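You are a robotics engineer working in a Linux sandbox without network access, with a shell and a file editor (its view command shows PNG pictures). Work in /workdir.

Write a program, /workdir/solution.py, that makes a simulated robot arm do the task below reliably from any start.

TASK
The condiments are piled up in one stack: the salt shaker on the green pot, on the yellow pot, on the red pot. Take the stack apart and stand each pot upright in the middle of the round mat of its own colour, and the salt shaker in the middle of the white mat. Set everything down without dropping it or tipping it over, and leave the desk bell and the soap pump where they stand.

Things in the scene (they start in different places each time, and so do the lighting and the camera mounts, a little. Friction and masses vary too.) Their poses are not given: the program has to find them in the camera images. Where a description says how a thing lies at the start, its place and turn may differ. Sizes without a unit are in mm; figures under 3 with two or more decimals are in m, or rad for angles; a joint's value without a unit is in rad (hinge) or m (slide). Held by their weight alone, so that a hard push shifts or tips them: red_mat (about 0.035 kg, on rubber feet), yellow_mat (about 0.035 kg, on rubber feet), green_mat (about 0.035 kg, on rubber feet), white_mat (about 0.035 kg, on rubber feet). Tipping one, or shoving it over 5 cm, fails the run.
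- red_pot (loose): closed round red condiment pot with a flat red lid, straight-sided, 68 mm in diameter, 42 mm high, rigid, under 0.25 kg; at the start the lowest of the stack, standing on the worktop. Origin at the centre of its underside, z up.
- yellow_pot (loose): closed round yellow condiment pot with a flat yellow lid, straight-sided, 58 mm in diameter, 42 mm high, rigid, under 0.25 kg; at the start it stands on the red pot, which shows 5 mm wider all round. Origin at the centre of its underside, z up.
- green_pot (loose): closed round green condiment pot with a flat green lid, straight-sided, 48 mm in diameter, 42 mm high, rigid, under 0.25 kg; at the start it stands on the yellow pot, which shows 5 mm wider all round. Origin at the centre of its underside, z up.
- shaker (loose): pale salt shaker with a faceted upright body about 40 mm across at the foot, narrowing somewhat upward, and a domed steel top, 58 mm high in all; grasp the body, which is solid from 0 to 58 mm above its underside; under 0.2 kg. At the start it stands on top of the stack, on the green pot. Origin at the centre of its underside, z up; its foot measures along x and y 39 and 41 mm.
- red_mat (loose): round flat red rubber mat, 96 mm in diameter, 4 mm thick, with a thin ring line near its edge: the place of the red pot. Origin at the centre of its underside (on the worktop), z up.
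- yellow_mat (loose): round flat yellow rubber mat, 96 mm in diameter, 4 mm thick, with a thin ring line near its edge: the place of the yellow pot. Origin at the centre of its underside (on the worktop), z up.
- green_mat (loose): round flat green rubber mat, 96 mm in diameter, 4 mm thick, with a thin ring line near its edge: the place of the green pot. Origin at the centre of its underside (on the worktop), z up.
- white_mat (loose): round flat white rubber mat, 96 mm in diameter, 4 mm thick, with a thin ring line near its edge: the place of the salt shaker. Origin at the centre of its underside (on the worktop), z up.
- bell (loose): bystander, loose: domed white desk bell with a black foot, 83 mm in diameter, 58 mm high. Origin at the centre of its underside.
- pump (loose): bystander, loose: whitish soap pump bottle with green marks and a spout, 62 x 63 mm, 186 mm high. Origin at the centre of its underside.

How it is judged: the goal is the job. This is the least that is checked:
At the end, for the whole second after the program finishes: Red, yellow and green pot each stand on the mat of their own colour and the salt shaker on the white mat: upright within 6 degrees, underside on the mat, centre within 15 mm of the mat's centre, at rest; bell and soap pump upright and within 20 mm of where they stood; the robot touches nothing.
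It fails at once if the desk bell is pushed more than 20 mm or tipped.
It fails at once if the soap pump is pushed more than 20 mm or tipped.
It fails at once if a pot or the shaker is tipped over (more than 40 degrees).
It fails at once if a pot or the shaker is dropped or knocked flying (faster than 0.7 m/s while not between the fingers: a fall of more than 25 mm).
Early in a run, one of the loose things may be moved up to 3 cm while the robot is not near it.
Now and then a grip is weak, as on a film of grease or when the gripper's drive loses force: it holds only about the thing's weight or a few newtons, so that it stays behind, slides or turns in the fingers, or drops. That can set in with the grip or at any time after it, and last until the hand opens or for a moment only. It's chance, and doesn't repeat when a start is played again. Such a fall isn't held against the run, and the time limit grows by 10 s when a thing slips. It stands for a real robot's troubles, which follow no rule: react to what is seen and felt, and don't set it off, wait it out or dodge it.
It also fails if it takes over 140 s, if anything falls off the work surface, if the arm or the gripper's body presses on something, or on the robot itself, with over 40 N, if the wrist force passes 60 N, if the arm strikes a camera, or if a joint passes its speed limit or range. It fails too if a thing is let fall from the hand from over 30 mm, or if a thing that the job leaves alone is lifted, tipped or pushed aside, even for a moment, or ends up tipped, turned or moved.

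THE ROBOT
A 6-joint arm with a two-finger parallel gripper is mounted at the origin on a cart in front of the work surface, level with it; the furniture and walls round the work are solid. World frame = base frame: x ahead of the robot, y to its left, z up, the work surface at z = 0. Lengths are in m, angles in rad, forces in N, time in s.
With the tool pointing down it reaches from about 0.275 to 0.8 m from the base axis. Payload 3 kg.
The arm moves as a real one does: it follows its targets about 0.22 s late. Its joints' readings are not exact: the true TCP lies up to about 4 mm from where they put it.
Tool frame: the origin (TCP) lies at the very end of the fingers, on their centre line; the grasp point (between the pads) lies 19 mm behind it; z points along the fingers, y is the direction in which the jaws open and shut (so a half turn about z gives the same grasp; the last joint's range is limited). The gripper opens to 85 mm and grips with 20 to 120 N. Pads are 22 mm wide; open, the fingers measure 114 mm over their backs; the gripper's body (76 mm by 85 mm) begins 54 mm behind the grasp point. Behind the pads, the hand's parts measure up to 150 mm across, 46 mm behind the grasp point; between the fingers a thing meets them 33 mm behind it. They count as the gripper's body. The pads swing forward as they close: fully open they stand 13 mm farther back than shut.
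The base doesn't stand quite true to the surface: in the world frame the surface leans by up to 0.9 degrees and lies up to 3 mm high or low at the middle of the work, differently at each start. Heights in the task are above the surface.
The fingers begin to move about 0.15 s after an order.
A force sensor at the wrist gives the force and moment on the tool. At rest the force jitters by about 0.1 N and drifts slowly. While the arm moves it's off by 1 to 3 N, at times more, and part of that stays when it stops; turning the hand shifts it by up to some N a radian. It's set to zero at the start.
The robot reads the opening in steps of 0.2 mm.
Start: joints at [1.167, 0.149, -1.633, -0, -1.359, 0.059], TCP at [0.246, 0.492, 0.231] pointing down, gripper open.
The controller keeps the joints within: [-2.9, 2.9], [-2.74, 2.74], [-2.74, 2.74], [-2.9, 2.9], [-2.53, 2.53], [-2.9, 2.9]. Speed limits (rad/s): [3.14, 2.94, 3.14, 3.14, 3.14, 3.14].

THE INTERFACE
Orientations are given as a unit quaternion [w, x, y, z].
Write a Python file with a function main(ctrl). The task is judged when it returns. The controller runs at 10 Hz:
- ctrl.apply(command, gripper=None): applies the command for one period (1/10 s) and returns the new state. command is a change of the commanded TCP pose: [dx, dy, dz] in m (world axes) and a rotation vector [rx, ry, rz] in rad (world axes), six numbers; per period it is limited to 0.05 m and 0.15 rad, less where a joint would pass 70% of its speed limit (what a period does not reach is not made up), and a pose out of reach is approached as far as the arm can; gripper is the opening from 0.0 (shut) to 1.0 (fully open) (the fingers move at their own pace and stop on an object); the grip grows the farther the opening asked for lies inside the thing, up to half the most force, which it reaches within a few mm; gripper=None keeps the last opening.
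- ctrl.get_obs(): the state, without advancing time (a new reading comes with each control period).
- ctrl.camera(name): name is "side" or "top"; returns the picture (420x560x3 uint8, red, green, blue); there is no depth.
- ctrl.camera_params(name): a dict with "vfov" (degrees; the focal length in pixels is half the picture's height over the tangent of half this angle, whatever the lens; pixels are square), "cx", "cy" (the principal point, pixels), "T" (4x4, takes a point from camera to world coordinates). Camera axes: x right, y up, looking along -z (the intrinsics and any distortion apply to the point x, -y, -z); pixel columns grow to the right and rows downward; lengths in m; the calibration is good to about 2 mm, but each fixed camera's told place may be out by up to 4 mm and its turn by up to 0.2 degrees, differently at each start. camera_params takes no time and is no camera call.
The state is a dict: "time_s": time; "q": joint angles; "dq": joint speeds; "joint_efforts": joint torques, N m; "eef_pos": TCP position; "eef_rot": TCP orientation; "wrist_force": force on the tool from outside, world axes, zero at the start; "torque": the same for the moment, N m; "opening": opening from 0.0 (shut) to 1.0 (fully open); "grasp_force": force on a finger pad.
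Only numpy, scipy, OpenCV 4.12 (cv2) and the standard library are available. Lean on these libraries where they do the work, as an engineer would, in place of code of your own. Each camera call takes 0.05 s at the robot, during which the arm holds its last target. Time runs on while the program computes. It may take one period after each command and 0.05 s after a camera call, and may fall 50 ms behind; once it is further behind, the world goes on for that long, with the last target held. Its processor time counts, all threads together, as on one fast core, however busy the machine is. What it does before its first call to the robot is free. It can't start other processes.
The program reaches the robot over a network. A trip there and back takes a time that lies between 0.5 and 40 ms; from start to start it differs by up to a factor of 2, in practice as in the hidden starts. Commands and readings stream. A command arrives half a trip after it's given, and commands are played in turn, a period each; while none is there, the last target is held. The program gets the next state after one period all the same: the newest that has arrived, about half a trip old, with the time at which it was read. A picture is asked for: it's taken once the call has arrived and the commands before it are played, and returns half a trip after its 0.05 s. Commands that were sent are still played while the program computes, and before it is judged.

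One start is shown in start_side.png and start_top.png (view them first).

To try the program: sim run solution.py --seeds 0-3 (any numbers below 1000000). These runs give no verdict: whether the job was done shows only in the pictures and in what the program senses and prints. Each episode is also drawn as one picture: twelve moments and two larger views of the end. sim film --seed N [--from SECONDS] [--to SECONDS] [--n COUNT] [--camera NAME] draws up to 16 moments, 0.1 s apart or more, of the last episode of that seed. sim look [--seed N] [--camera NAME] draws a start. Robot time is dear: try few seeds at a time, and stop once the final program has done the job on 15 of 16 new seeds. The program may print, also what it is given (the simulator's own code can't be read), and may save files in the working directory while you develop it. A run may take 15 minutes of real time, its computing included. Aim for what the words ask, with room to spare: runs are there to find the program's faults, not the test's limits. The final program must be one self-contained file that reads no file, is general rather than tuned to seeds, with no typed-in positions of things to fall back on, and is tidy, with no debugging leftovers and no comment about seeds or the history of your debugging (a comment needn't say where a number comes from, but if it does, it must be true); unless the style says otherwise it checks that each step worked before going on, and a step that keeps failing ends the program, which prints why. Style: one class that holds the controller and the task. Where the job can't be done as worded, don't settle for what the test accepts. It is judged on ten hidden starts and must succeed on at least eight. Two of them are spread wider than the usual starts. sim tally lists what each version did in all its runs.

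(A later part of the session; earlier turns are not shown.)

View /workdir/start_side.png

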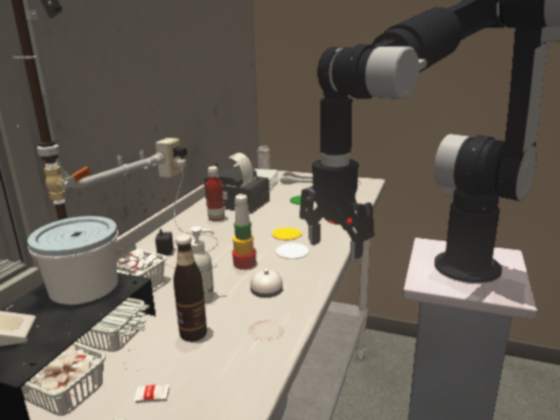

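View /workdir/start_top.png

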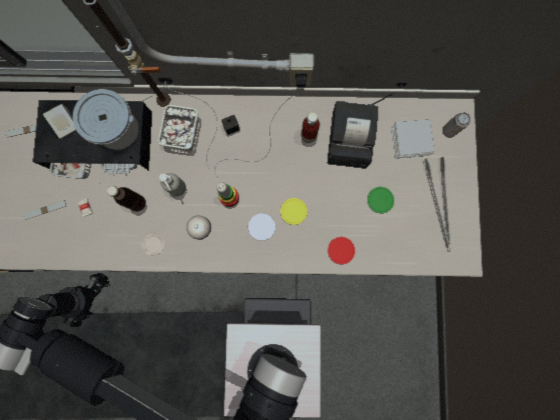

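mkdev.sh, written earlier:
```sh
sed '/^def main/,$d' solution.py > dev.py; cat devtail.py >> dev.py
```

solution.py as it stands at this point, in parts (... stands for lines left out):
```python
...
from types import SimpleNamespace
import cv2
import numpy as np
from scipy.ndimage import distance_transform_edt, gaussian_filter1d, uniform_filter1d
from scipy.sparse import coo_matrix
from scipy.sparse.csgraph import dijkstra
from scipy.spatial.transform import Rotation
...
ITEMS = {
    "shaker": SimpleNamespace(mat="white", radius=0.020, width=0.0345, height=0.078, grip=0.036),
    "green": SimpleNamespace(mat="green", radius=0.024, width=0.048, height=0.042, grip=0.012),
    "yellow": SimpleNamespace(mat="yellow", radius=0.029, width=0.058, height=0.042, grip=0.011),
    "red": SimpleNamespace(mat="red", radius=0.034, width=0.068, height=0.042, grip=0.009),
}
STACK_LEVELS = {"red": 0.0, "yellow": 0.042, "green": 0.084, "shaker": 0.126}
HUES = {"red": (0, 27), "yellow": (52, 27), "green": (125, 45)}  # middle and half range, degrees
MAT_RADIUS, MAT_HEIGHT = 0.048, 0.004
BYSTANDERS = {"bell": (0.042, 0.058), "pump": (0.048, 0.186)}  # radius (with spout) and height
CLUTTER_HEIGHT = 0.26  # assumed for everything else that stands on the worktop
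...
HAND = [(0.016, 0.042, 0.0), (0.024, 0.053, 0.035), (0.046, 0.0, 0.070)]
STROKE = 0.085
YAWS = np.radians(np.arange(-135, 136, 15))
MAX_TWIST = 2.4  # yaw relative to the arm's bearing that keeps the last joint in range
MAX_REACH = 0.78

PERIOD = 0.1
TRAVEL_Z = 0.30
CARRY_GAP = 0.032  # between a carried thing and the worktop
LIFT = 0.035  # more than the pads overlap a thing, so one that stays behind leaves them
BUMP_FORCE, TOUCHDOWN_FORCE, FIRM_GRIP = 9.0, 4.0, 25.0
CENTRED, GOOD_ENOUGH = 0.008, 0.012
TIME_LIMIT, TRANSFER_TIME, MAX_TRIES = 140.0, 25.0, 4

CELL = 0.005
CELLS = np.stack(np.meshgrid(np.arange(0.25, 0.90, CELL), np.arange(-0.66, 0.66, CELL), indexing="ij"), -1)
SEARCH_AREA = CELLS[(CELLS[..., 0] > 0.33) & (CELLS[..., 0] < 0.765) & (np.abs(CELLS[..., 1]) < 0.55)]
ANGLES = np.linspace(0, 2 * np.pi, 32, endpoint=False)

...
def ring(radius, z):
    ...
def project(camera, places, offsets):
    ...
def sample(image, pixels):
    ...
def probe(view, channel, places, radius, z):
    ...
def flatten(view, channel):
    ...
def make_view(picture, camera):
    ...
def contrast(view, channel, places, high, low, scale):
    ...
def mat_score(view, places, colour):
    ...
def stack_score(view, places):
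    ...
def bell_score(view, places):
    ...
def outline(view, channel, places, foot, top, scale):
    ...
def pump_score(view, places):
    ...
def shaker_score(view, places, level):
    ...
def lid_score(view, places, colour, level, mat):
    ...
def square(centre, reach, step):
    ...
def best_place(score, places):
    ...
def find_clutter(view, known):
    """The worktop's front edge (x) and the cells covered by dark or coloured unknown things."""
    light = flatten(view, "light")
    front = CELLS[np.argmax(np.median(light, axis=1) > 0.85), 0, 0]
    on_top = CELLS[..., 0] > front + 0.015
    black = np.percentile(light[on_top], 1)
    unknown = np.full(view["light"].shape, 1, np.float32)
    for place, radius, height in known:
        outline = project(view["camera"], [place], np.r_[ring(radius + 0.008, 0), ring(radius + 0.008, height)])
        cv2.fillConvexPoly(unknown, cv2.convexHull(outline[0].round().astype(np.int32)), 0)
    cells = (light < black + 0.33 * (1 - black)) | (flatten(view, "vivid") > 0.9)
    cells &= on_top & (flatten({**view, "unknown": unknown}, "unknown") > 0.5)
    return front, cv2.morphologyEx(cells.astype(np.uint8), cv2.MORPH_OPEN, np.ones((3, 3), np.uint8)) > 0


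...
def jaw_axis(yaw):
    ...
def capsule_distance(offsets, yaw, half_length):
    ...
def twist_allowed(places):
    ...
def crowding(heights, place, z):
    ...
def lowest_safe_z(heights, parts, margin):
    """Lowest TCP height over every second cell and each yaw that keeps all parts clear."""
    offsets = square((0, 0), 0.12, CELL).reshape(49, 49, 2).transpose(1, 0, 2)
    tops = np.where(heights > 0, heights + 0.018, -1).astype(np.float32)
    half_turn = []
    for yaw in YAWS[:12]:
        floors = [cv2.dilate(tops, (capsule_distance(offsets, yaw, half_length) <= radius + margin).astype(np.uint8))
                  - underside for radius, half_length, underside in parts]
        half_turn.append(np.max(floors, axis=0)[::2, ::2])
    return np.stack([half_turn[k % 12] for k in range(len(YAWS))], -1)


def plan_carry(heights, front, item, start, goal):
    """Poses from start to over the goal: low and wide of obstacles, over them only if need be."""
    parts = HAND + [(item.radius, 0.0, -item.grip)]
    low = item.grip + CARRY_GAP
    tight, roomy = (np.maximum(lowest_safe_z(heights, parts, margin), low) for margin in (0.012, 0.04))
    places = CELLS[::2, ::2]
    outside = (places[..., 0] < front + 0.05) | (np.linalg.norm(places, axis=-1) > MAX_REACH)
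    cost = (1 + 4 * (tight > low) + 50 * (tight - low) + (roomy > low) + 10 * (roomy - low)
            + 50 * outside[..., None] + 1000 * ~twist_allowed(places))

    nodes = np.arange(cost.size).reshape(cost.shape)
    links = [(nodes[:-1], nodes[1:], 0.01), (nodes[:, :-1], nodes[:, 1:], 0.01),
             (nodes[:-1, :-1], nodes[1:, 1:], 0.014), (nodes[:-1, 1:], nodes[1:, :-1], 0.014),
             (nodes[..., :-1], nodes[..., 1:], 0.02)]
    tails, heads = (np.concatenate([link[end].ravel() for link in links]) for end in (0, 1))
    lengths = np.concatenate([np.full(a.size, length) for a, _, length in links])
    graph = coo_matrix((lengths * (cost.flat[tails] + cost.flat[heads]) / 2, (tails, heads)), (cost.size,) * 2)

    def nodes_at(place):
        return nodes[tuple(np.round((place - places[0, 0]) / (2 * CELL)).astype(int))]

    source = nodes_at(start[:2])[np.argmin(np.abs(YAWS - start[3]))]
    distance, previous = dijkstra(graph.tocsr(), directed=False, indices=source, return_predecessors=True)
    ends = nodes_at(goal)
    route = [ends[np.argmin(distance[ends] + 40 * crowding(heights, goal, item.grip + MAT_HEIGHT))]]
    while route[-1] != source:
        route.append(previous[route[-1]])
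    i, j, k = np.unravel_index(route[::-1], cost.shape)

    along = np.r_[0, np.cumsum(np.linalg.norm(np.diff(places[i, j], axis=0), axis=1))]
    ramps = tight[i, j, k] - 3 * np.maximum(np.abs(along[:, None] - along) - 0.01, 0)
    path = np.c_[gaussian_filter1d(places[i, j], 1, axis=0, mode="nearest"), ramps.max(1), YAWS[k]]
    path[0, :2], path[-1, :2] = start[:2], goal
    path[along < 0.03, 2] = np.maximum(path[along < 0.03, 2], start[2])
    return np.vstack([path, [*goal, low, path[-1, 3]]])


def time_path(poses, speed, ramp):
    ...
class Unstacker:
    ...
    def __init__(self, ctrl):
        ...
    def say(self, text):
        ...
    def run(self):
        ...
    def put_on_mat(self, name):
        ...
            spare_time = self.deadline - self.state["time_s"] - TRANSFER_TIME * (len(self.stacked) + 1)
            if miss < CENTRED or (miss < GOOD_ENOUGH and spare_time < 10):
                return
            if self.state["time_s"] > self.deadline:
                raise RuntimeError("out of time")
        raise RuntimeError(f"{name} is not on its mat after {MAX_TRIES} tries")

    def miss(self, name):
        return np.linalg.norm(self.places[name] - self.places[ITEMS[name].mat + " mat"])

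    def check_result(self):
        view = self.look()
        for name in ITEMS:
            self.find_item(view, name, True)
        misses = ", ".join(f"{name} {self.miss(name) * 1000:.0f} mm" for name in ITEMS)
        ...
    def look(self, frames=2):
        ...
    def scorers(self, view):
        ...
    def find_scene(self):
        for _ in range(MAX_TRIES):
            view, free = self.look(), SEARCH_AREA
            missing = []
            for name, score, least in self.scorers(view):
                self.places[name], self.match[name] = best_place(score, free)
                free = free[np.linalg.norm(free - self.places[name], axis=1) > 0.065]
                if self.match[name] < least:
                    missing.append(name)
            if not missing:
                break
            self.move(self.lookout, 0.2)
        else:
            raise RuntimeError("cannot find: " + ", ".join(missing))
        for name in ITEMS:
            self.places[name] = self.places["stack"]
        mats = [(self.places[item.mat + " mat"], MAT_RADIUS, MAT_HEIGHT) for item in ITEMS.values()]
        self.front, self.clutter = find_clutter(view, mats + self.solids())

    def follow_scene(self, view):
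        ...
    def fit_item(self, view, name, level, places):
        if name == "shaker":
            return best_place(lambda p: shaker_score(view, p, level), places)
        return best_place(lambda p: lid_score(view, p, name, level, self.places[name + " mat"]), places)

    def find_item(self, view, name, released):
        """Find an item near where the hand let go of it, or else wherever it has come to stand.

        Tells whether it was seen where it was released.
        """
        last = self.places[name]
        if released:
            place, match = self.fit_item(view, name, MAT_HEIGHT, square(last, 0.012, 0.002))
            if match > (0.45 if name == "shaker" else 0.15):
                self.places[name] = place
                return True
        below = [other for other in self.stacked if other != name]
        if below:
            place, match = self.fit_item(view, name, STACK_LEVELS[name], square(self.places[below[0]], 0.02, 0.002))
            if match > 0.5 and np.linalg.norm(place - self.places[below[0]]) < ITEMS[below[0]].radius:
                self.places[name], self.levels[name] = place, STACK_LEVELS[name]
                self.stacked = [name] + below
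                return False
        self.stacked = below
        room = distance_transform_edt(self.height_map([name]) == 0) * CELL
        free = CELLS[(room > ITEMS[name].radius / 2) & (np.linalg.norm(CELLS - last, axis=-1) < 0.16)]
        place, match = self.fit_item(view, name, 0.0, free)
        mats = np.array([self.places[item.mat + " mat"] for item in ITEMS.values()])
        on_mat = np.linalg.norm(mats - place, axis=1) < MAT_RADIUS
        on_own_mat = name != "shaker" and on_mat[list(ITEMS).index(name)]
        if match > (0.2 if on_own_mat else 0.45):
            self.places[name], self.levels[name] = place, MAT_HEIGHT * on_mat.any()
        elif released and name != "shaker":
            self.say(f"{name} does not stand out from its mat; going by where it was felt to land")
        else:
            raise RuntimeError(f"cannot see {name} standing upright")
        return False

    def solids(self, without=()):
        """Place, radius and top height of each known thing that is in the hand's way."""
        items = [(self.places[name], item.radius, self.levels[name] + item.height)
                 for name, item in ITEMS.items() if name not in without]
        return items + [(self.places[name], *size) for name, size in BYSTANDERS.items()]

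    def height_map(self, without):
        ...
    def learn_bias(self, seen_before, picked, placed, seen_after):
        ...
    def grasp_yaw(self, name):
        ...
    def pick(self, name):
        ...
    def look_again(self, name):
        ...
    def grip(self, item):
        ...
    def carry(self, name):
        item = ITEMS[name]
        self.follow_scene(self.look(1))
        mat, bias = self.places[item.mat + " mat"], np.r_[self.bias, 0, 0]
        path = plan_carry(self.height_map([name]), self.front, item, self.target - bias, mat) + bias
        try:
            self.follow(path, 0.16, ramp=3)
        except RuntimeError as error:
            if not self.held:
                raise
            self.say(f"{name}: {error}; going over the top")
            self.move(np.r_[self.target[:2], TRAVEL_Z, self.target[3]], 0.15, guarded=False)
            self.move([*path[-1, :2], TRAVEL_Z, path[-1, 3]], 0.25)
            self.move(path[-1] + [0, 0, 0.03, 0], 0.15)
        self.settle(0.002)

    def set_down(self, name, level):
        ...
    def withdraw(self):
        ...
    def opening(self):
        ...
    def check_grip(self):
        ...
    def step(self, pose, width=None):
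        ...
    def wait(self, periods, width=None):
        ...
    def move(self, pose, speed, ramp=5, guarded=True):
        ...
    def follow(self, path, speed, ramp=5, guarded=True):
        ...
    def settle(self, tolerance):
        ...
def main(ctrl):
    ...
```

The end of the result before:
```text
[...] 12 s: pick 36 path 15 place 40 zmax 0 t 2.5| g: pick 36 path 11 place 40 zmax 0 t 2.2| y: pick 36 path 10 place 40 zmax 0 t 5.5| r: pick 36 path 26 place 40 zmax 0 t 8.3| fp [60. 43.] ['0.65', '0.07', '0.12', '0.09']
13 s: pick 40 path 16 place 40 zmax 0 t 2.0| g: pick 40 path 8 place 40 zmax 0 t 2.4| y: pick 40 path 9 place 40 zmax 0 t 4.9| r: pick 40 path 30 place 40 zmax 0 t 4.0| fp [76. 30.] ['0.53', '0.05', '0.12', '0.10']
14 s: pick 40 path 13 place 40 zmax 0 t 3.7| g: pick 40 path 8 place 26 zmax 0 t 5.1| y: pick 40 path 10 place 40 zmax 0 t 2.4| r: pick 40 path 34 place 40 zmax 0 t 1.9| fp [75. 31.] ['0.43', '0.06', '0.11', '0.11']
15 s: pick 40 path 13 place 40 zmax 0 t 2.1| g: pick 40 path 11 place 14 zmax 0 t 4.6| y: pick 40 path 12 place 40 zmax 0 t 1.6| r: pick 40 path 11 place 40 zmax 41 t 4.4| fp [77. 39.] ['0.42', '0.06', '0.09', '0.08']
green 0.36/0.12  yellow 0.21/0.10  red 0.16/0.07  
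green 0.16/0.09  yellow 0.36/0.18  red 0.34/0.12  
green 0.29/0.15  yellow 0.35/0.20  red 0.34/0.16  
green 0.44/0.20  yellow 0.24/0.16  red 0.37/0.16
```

```bash
cd /workdir; python3 - <<'E'
exec(open('ed.py').read())
rep("heights + 0.018, -1","heights + 0.022, -1")
rep("for margin in (0.012, 0.04)","for margin in (0.014, 0.04)")
rep("np.abs(along[:, None] - along) - 0.01, 0)","np.abs(along[:, None] - along) - 0.02, 0)")
rep("covered by dark or coloured unknown things","covered by dark, coloured or speckled unknown things")
rep('''    cells = (light < black + 0.33 * (1 - black)) | (flatten(view, "vivid") > 0.9)
    cells &= on_top & (flatten({**view, "unknown": unknown}, "unknown") > 0.5)
''','''    unexplained = on_top & (flatten({**view, "unknown": unknown}, "unknown") > 0.5)
    speckle = cv2.blur(np.abs(light - cv2.medianBlur(light, 5)) * unexplained, (7, 7)) / (1 - black)
    cells = unexplained & ((light < black + 0.33 * (1 - black)) | (flatten(view, "vivid") > 0.9) | (speckle > 0.04))
''')
cut('''        self.stacked = below
''','''    def solids''','''        self.stacked = below
        room = distance_transform_edt(self.height_map([name]) == 0) * CELL
        free = CELLS[(room > item.radius / 2) & (CELLS[..., 0] > self.front) & (np.linalg.norm(CELLS, axis=-1) < 0.8)]
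        for places in (free[np.linalg.norm(free - last, axis=1) < 0.12], free):
            place, match = self.fit_item(view, name, 0.0, places)
            on_mats = [other for other in ITEMS if np.linalg.norm(place - self.mat_of(other)) < MAT_RADIUS]
            if match > (FAINT_LID + 0.05 if is_pot and name in on_mats else CLEAR_MATCH):
                self.places[name], self.levels[name] = place, MAT_HEIGHT if on_mats else 0.0
                return False
        if not is_pot or self.miss(name) > GOOD_ENOUGH:
            raise RuntimeError(f"cannot see {name} standing upright")
        self.say(f"{name} is nowhere else and does not stand out from its mat; going by the hand's position")
        self.levels[name] = MAT_HEIGHT
        return False

''')
rep('''        last = self.places[name]
''','''        item, last, is_pot = ITEMS[name], self.places[name], name in HUES
''')
rep('''(0.45 if name == "shaker" else 0.15)''','''(FAINT_LID if is_pot else CLEAR_MATCH)''')
rep("if match > 0.5 and np","if match > CLEAR_MATCH and np")
rep("CENTRED, GOOD_ENOUGH = 0.008, 0.012\n","CLEAR_MATCH = 0.45\nFAINT_LID = 0.13  # on a mat of its own colour, a pot shows only as a dark crescent\nCENTRED, GOOD_ENOUGH = 0.008, 0.012\n")
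rep('''    def miss(self, name):
        return np.linalg.norm(self.places[name] - self.places[ITEMS[name].mat + " mat"])
''','''    def mat_of(self, name):
        return self.places[ITEMS[name].mat + " mat"]

    def miss(self, name):
        return np.linalg.norm(self.places[name] - self.mat_of(name))
''')
rep('''[(self.places[item.mat + " mat"], MAT_RADIUS, MAT_HEIGHT) for item in ITEMS.values()]''','''[(self.mat_of(name), MAT_RADIUS, MAT_HEIGHT) for name in ITEMS]''')
rep('''level, self.places[name + " mat"])''','level, self.mat_of(name))')
rep('''mat, bias = self.places[item.mat + " mat"],''','mat, bias = self.mat_of(name),')
save()
E
python3 t11.py | head -16; python3 off.py >/dev/null
```

View /workdir/m0.png

```text
0 s: pick 40 path 19 place 40 zmax 0 t 2.4| g: pick 40 path 18 place 40 zmax 0 t 3.5| y: pick 40 path 18 place 36 zmax 0 t 3.8| r: pick 40 path 32 place 38 zmax 0 t 4.5| fp [53. 53.] ['0.33', '0.07', '0.12', '0.12']
1 s: pick 40 path 15 place 40 zmax 0 t 2.5| g: pick 40 path 17 place 40 zmax 0 t 2.2| y: pick 40 path 15 place 40 zmax 0 t 3.6| r: pick 40 path 14 place 39 zmax 0 t 8.2| fp [66. 28.] ['0.60', '0.05', '0.15', '0.11']
2 s: pick 40 path 19 place 40 zmax 0 t 3.0| g: pick 40 path 16 place 40 zmax 0 t 1.9| y: pick 40 path 15 place 40 zmax 0 t 3.2| r: pick 40 path 30 place 40 zmax 0 t 11.0| fp [79. 55.] ['0.27', '0.10', '0.09', '0.22']
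3 s: pick 32 path 12 place 11 zmax 0 t 5.7| g: pick 32 path 17 place 20 zmax 0 t 5.1| y: pick 32 path 16 place 40 zmax 0 t 9.2| r: pick 32 path 14 place 40 zmax 0 t 5.8| fp [ 65. -38.] ['0.69', '0.06', '0.10', '0.06']
4 s: pick 40 path 20 place 40 zmax 0 t 2.9| g: pick 40 path 19 place 40 zmax 0 t 6.4| y: pick 40 path 17 place 40 zmax 0 t 3.4| r: pick 40 path 78 place 40 zmax 0 t 1.5| fp [ 80. -15.] ['0.28', '0.11', '0.11', '0.09']
5 s: pick 40 path 18 place 40 zmax 0 t 2.1| g: pick 40 path 16 place 40 zmax 0 t 7.3| y: pick 40 path 20 place 37 zmax 0 t 2.9| r: pick 40 path 15 place 15 zmax 168 t 4.3| fp [ 43. -22.] ['0.32', '0.06', '0.14', '0.14']
6 s: pick 40 path 21 place 40 zmax 0 t 6.1| g: pick 40 path 16 place 40 zmax 0 t 2.0| y: pick 40 path 17 place 16 zmax 50 t 3.9| r: pick 40 path 46 place 40 zmax 0 t 3.1| fp [ 49. -10.] ['0.19', '0.06', '0.11', '0.08']
7 s: pick 26 path 19 place 40 zmax 0 t 3.9| g: pick 26 path 14 place 40 zmax 0 t 4.3| y: pick 26 path 15 place 40 zmax 0 t 2.7| r: pick 26 path 28 place 34 zmax 0 t 4.8| fp [43. 10.] ['0.29', '0.05', '0.09', '0.06']
8 s: pick 40 path 16 place 40 zmax 0 t 3.6| g: pick 40 path 17 place 33 zmax 0 t 5.3| y: pick 40 path 16 place 40 zmax 0 t 7.1| r: pick 40 path 37 place 40 zmax 0 t 1.3| fp [42. -9.] ['0.31', '0.11', '0.13', '0.09']
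9 s: pick 40 path 17 place 40 zmax 0 t 2.2| g: pick 40 path 19 place 38 zmax 0 t 4.9| y: pick 40 path 17 place 40 zmax 0 t 5.8| r: pick 40 path 31 place 40 zmax 0 t 5.7| fp [49. 26.] ['0.25', '0.10', '0.11', '0.13']
10 s: pick 40 path 16 place 40 zmax 0 t 3.7| g: pick 40 path 16 place 40 zmax 0 t 4.2| y: pick 40 path 18 place 40 zmax 0 t 3.8| r: pick 40 path 30 place 40 zmax 0 t 2.4| fp [ 44. -11.] ['0.26', '0.05', '0.12', '0.09']
11 s: pick 40 path 21 place 40 zmax 0 t 5.4| g: pick 40 path 17 place 40 zmax 0 t 3.6| y: pick 40 path 19 place 40 zmax 0 t 3.1| r: pick 34 path 30 place 40 zmax 0 t 3.6| fp [ 80. -15.] ['0.33', '0.07', '0.15', '0.11']
12 s: pick 36 path 21 place 40 zmax 0 t 2.5| g: pick 36 path 18 place 40 zmax 0 t 2.0| y: pick 36 path 21 place 40 zmax 0 t 6.0| r: pick 36 path 26 place 40 zmax 0 t 8.9| fp [60. 43.] ['0.65', '0.07', '0.12', '0.09']
13 s: pick 40 path 18 place 40 zmax 0 t 1.9| g: pick 40 path 17 place 40 zmax 0 t 2.3| y: pick 40 path 13 place 40 zmax 0 t 5.0| r: pick 40 path 30 place 40 zmax 0 t 4.0| fp [ 55. -12.] ['0.24', '0.05', '0.12', '0.10']
14 s: pick 40 path 19 place 40 zmax 0 t 4.2| g: pick 40 path 16 place 26 zmax 0 t 5.3| y: pick 40 path 17 place 40 zmax 0 t 2.4| r: pick 40 path 34 place 40 zmax 0 t 1.9| fp [58. -3.] ['0.30', '0.06', '0.11', '0.11']
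15 s: pick 40 path 20 place 40 zmax 0 t 2.2| g: pick 40 path 15 place 14 zmax 0 t 4.6| y: pick 40 path 15 place 40 zmax 0 t 2.2| r: pick 40 path 15 place 40 zmax 45 t 4.5| fp [62.  2.] ['0.28', '0.06', '0.09', '0.08']
```

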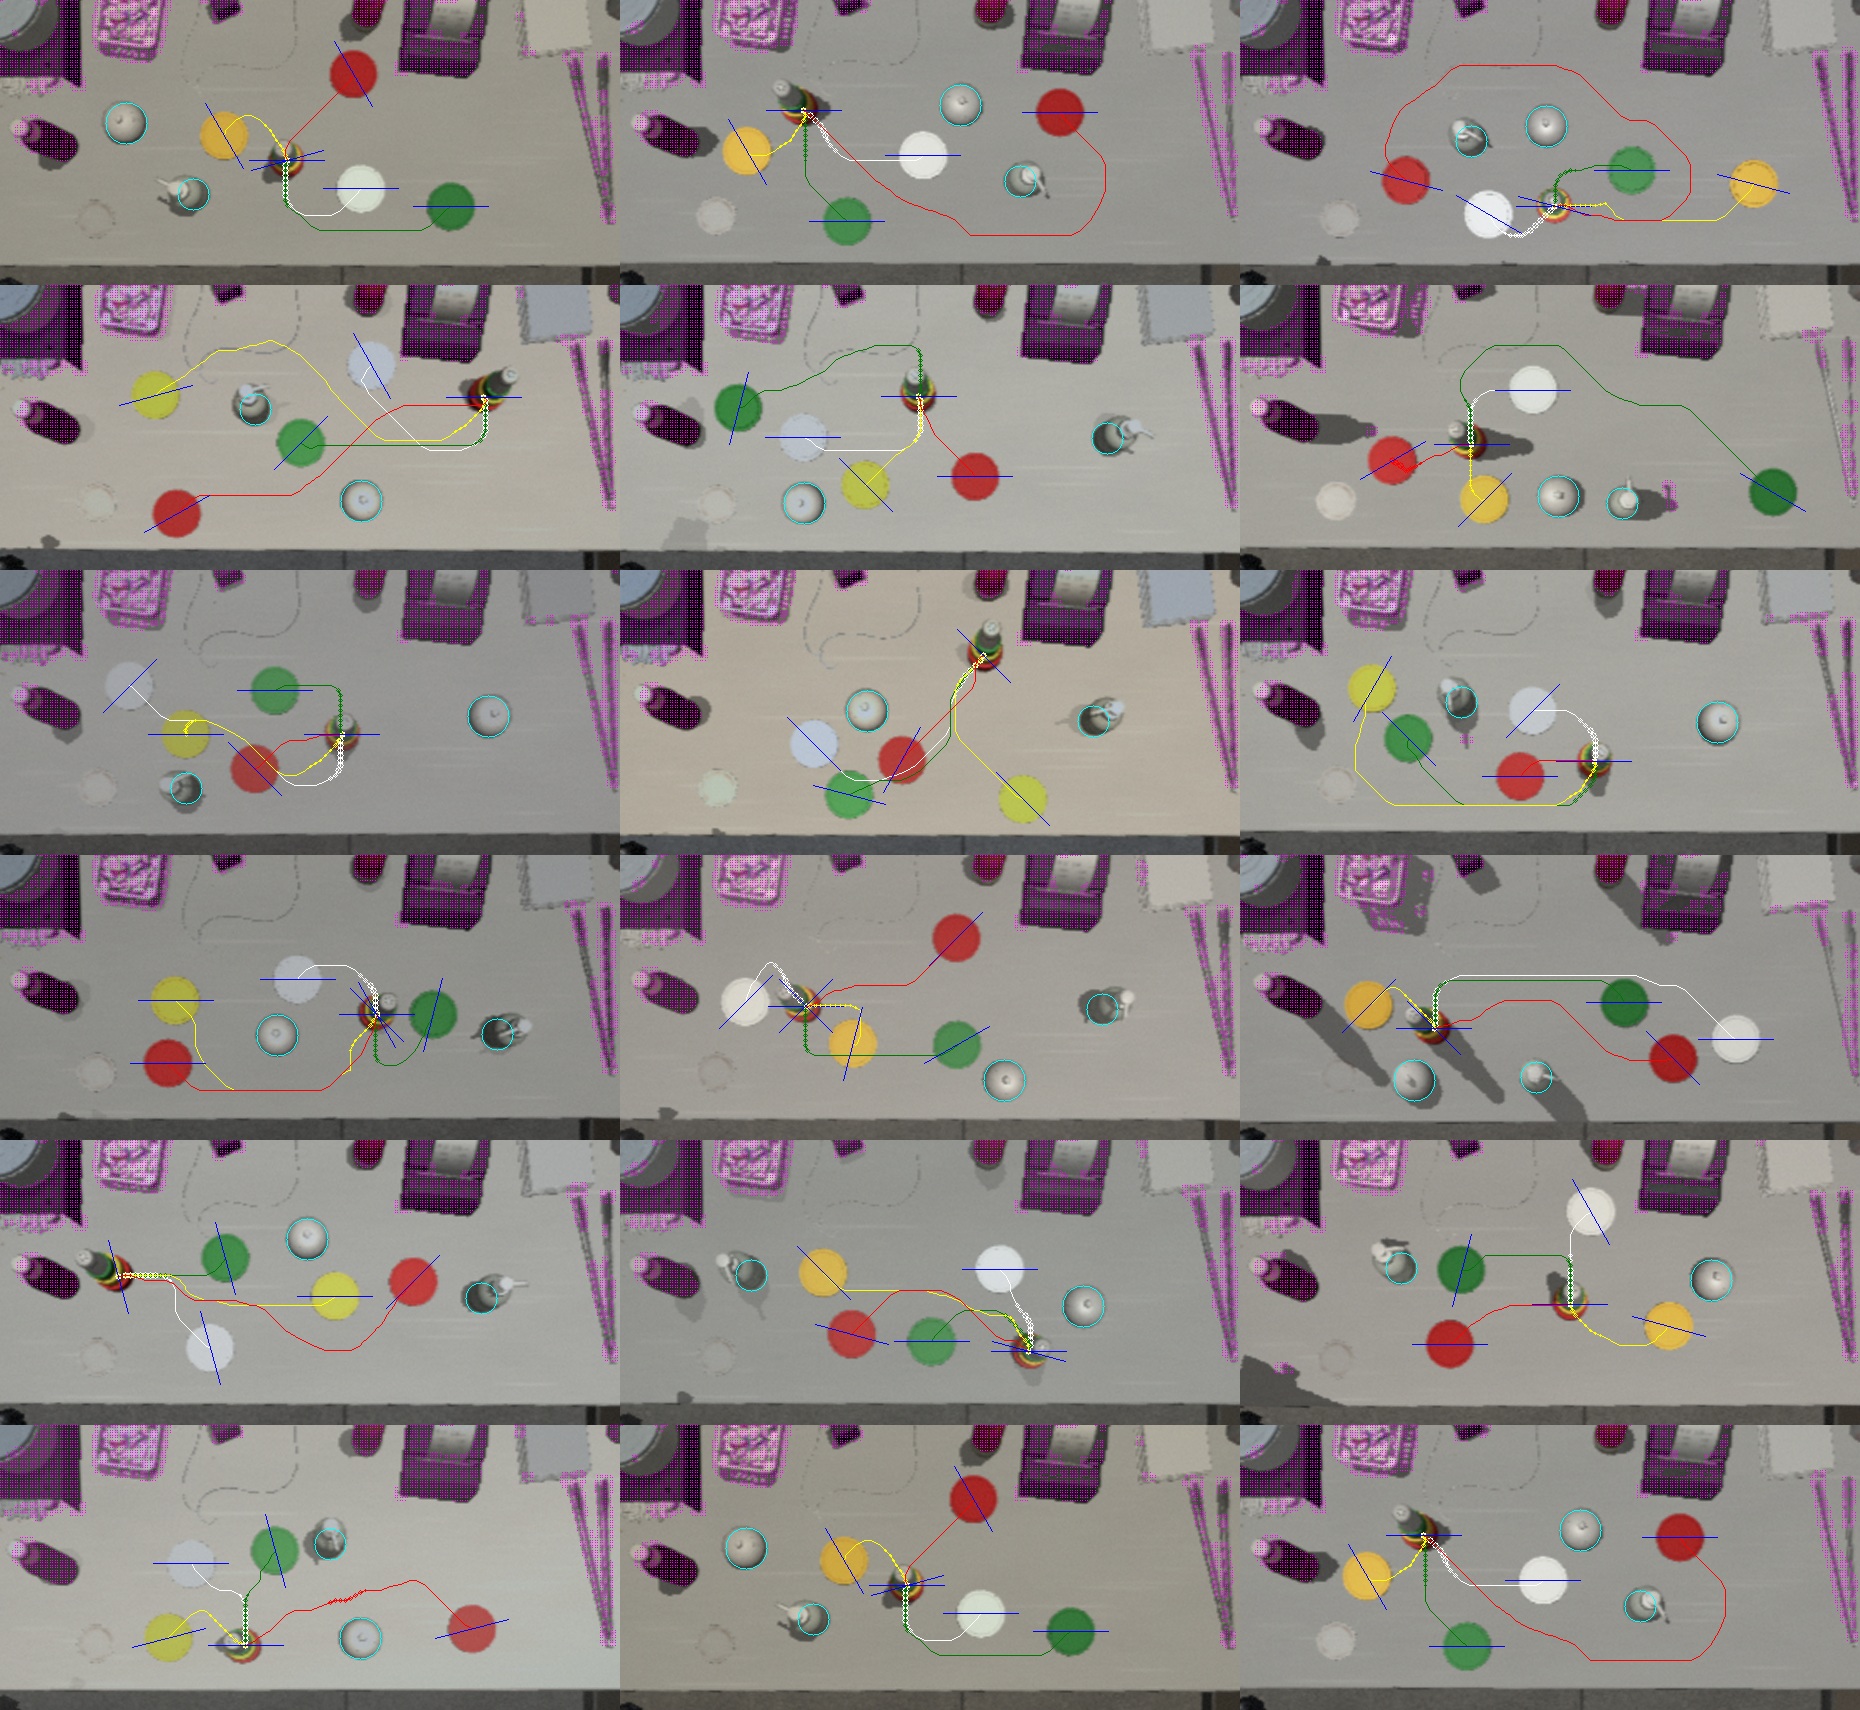

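```bash
cd /workdir; python3 - <<'E'
exec(open('ed.py').read())
rep('''    cells = unexplained & ((light < black + 0.33 * (1 - black)) | (flatten(view, "vivid") > 0.9) | (speckle > 0.04))
''','''    _, patches, stats, _ = cv2.connectedComponentsWithStats((speckle > 0.05).astype(np.uint8))
    speckled = (patches > 0) & (stats[patches, cv2.CC_STAT_AREA] > 150)  # small patches are tips of shadows
    cells = unexplained & ((light < black + 0.33 * (1 - black)) | (flatten(view, "vivid") > 0.9) | speckled)
''')
rep("front + 0.05)","front + 0.06)")
save()
E
python3 t11.py | head -16 | cut -c1-220; sh mkdev.sh; mkdir -p old; mv data/run_* old/; sim run dev.py --seeds 2-7
```

```text
0 s: pick 40 path 19 place 40 zmax 0 t 2.4| g: pick 40 path 18 place 40 zmax 0 t 3.5| y: pick 40 path 18 place 36 zmax 0 t 3.8| r: pick 40 path 32 place 40 zmax 0 t 3.9| fp [ 56. -55.] ['0.28', '0.07', '0.12', '0.12']
1 s: pick 40 path 15 place 40 zmax 0 t 2.5| g: pick 40 path 17 place 40 zmax 0 t 2.2| y: pick 40 path 15 place 40 zmax 0 t 3.6| r: pick 40 path 12 place 39 zmax 45 t 6.6| fp [66. 28.] ['0.60', '0.05', '0.15', '0.11']
2 s: pick 40 path 16 place 40 zmax 0 t 2.8| g: pick 40 path 16 place 40 zmax 0 t 1.9| y: pick 40 path 15 place 40 zmax 0 t 3.2| r: pick 40 path 30 place 40 zmax 0 t 11.0| fp [79. 55.] ['0.27', '0.10', '0.09', '0.22']
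3 s: pick 32 path 20 place 21 zmax 0 t 5.0| g: pick 32 path 17 place 20 zmax 0 t 5.1| y: pick 32 path 16 place 40 zmax 0 t 9.2| r: pick 32 path 14 place 40 zmax 0 t 5.8| fp [ 65. -38.] ['0.69', '0.06', '0.10', '0.06']
4 s: pick 40 path 20 place 40 zmax 0 t 2.9| g: pick 40 path 19 place 40 zmax 0 t 6.4| y: pick 40 path 17 place 40 zmax 0 t 3.4| r: pick 40 path 78 place 40 zmax 0 t 1.5| fp [ 80. -15.] ['0.28', '0.11', '0.11', '0.09']
5 s: pick 40 path 18 place 40 zmax 0 t 2.1| g: pick 40 path 16 place 40 zmax 0 t 6.8| y: pick 40 path 20 place 37 zmax 0 t 2.9| r: pick 40 path 49 place 40 zmax 0 t 1.3| fp [ 43. -22.] ['0.32', '0.06', '0.14', '0.14']
6 s: pick 40 path 21 place 40 zmax 0 t 4.4| g: pick 40 path 16 place 40 zmax 0 t 2.0| y: pick 40 path 17 place 16 zmax 50 t 3.9| r: pick 40 path 46 place 40 zmax 0 t 3.1| fp [68. 47.] ['0.23', '0.06', '0.11', '0.08']
7 s: pick 40 path 19 place 40 zmax 0 t 3.9| g: pick 40 path 14 place 40 zmax 0 t 3.8| y: pick 40 path 19 place 40 zmax 0 t 2.4| r: pick 40 path 34 place 34 zmax 0 t 5.2| fp [67. 47.] ['0.33', '0.05', '0.09', '0.06']
8 s: pick 40 path 16 place 40 zmax 0 t 3.6| g: pick 40 path 14 place 33 zmax 0 t 4.6| y: pick 40 path 13 place 40 zmax 0 t 7.1| r: pick 40 path 37 place 40 zmax 0 t 1.3| fp [42. -9.] ['0.31', '0.11', '0.13', '0.09']
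9 s: pick 40 path 17 place 40 zmax 0 t 2.2| g: pick 40 path 19 place 38 zmax 0 t 4.9| y: pick 40 path 17 place 40 zmax 0 t 4.8| r: pick 40 path 18 place 40 zmax 0 t 5.2| fp [49. 26.] ['0.25', '0.10', '0.11', '0.13']
10 s: pick 40 path 16 place 40 zmax 0 t 3.7| g: pick 40 path 16 place 40 zmax 0 t 4.2| y: pick 40 path 18 place 40 zmax 0 t 3.8| r: pick 40 path 30 place 40 zmax 0 t 2.4| fp [ 44. -11.] ['0.26', '0.05', '0.12', '0.09']
11 s: pick 40 path 21 place 40 zmax 0 t 5.4| g: pick 40 path 17 place 40 zmax 0 t 3.6| y: pick 40 path 19 place 40 zmax 0 t 3.1| r: pick 34 path 30 place 40 zmax 0 t 3.6| fp [ 80. -15.] ['0.33', '0.07', '0.15', '0.11']
12 s: pick 36 path 21 place 40 zmax 0 t 2.6| g: pick 36 path 16 place 40 zmax 0 t 2.1| y: pick 36 path 21 place 40 zmax 0 t 5.5| r: pick 36 path 26 place 40 zmax 0 t 8.3| fp [60. 43.] ['0.65', '0.07', '0.12', '0.09']
13 s: pick 40 path 18 place 40 zmax 0 t 1.9| g: pick 40 path 17 place 40 zmax 0 t 2.3| y: pick 40 path 13 place 40 zmax 0 t 5.0| r: pick 40 path 30 place 40 zmax 0 t 4.0| fp [ 55. -12.] ['0.24', '0.05', '0.12', '0.10']
14 s: pick 40 path 19 place 40 zmax 0 t 3.7| g: pick 40 path 16 place 26 zmax 0 t 5.3| y: pick 40 path 17 place 40 zmax 0 t 2.4| r: pick 40 path 34 place 40 zmax 0 t 1.9| fp [58. -3.] ['0.30', '0.06', '0.11', '0.11']
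15 s: pick 40 path 20 place 40 zmax 0 t 2.2| g: pick 40 path 15 place 14 zmax 0 t 4.6| y: pick 40 path 15 place 40 zmax 0 t 2.2| r: pick 40 path 15 place 40 zmax 45 t 4.5| fp [62.  2.] ['0.28', '0.06', '0.09', '0.08']
seed 2: ran (102.51 s, 1.17 s of it while the program computed)
  peaks (forces smoothed over 0.04 s; joint_speed as a share of its limit): {'wrist_N': 28.32, 'joint_speed': 0.29}
  printed:
      2.8 s  the green mat has moved by 29 mm
      9.6 s  shaker: it slipped out of the fingers
     12.9 s  shaker stands 165 mm from the middle of its mat
     33.5 s     yaw -0>-0 seen-cmd [-1.8 -1.8] bias [0.  1.4] z 39.5
     33.5 s  shaker stands 3 mm from the middle of its mat
     62.5 s     yaw -90>-135 seen-cmd [4.1 0.7] bias [-3.3  1.4] z 10.5
     62.5 s  green stands 5 mm from the middle of its mat
     82.2 s     yaw 30>45 seen-cmd [ 4.2 -0.8] bias [-3.3  1.4] z 15.0
     82.2 s  yellow stands 1 mm from the middle of its mat
    100.8 s     yaw 30>30 seen-cmd [ 4.8 -0.1] bias [-3.3  1.3] z 15.0
    100.8 s  red stands 2 mm from the middle of its mat
    100.8 s  done; off centre: shaker 3 mm, green 5 mm, yellow 1 mm, red 2 mm
    rec 1799223438_355319
seed 3: ran (96.36 s, 1.12 s of it while the program computed)
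  peaks (forces smoothed over 0.04 s; joint_speed as a share of its limit): {'wrist_N': 32.32, 'joint_speed': 0.33}
  printed:
     10.2 s  the red mat has moved by 20 mm
     22.0 s     yaw -0>-30 seen-cmd [-1.3 -4.8] bias [2. 3.] z 41.0
     22.0 s  shaker stands 5 mm from the middle of its mat
     42.2 s     yaw 60>60 seen-cmd [ 1.3 -8.3] bias [-1.8  5. ] z 17.0
     42.2 s  green stands 6 mm from the middle of its mat
     65.5 s     yaw -30>-30 seen-cmd [ 0.2 -7.4] bias [-1.2  6. ] z 14.5
     65.5 s  yellow stands 3 mm from the middle of its mat
     94.7 s     yaw -30>15 seen-cmd [ 2.5 -3.8] bias [-0.8  5.1] z 16.0
     94.7 s  red stands 3 mm from the middle of its mat
     94.7 s  done; off centre: shaker 5 mm, green 6 mm, yellow 3 mm, red 3 mm
    rec 1799223401_353452
seed 4: ran (93.65 s, 1.15 s of it while the program computed)
  peaks (forces smoothed over 0.04 s; joint_speed as a share of its limit): {'wrist_N': 30.21, 'joint_speed': 0.29}
  printed:
     10.2 s  the red mat has moved by 18 mm
     21.8 s     yaw -0>-0 seen-cmd [ 2.7 -1. ] bias [0.  0.8] z 40.5
     21.8 s  shaker stands 3 mm from the middle of its mat
     49.8 s     yaw -90>75 seen-cmd [ 1.5 -2.1] bias [-1.3  1.3] z 16.0
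     49.8 s  green stands 2 mm from the middle of its mat
     71.9 s     yaw 0>-45 seen-cmd [ 1.2 -0.1] bias [-1.7  1.1] z 17.0
     71.9 s  yellow stands 1 mm from the middle of its mat
     92.0 s     yaw -0>-0 seen-cmd [ 2.9 -0.9] bias [-1.6  1.1] z 15.5
     92.0 s  red stands 1 mm from the middle of its mat
     92.0 s  done; off centre: shaker 3 mm, green 2 mm, yellow 1 mm, red 1 mm
    rec 1799223402_388653
seed 5: ran (121.49 s, 1.34 s of it while the program computed)
  peaks (forces smoothed over 0.04 s; joint_speed as a share of its limit): {'wrist_N': 31.45, 'joint_speed': 0.35}
  printed:
      3.9 s  the yellow mat has moved by 24 mm
     25.4 s     yaw -0>-45 seen-cmd [ 1.7 -5.5] bias [0.7 4.1] z 43.0
     25.4 s  shaker stands 6 mm from the middle of its mat
     34.4 s  weak grip; gripping again
     50.3 s     yaw 45>45 seen-cmd [ 1.2 -3.9] bias [-0.1  4.7] z 21.5
     50.3 s  green stands 2 mm from the middle of its mat
     77.6 s     yaw -0>15 seen-cmd [ 7.5 -0.9] bias [0.4 3.3] z 14.0
     77.6 s  yellow stands 8 mm from the middle of its mat
     96.6 s     yaw 0>0 seen-cmd [-0.2 -1.6] bias [0.4 2.8] z 15.0
     96.6 s  yellow stands 2 mm from the middle of its mat
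    119.8 s     yaw -0>30 seen-cmd [4.8 3.9] bias [1.5 1.6] z 21.5
    119.8 s  red stands 8 mm from the middle of its mat
    119.8 s  done; off centre: shaker 6 mm, green 2 mm, yellow 2 mm, red 9 mm
    rec 1799223451_350530
seed 6: ran (89.86 s, 1.16 s of it while the program computed)
  peaks (forces smoothed over 0.04 s; joint_speed as a share of its limit): {'wrist_N': 24.48, 'joint_speed': 0.23}
  printed:
     23.0 s  the red mat has moved by 20 mm
     23.0 s     yaw 0>-0 seen-cmd [ 0.9 -1.6] bias [0.  1.3] z 41.0
     23.0 s  shaker stands 2 mm from the middle of its mat
     45.5 s     yaw -90>-90 seen-cmd [ 3.2 -0.4] bias [-2.6  1.3] z 16.0
     45.5 s  green stands 3 mm from the middle of its mat
     67.7 s     yaw -0>-0 seen-cmd [ 4.1 -1.3] bias [-2.6  1.3] z 16.5
     67.7 s  yellow stands 2 mm from the middle of its mat
     88.3 s     yaw 0>-45 seen-cmd [ 3.8 -0.6] bias [-3.   1.2] z 18.5
     88.3 s  red stands 1 mm from the middle of its mat
     88.3 s  done; off centre: shaker 2 mm, green 3 mm, yellow 2 mm, red 1 mm
    rec 1799223515_374050
seed 7: ran (90.6 s, 1.1 s of it while the program computed)
  peaks (forces smoothed over 0.04 s; joint_speed as a share of its limit): {'wrist_N': 30.74, 'joint_speed': 0.28}
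  printed:
     10.2 s  the white mat has moved by 25 mm
     20.7 s     yaw -0>-0 seen-cmd [ 0.6 -1.4] bias [0.  1.1] z 43.5
     20.7 s  shaker stands 2 mm from the middle of its mat
     43.4 s     yaw -90>-90 seen-cmd [ 2.9 -3.7] bias [-2.3  1.1] z 15.0
     43.4 s  green stands 4 mm from the middle of its mat
     66.1 s     yaw -30>-15 seen-cmd [4.1 1.8] bias [-2.7 -0.4] z 20.5
     66.1 s  yellow stands 3 mm from the middle of its mat
     89.0 s     yaw -45>-15 seen-cmd [1.  2.1] bias [-2.5 -0.5] z 18.0
     89.0 s  red stands 2 mm from the middle of its mat
     89.0 s  done; off centre: shaker 2 mm, green 4 mm, yellow 3 mm, red 2 mm
    rec 1799223518_366581
seed 2 drawn, picture: /workdir/pics/film_28_2.png
seed 3 drawn, picture: /workdir/pics/film_28_3.png
seed 4 drawn, picture: /workdir/pics/film_28_4.png
seed 5 drawn, picture: /workdir/pics/film_28_5.png
seed 6 drawn, picture: /workdir/pics/film_28_6.png
seed 7 drawn, picture: /workdir/pics/film_28_7.png
6 run
```

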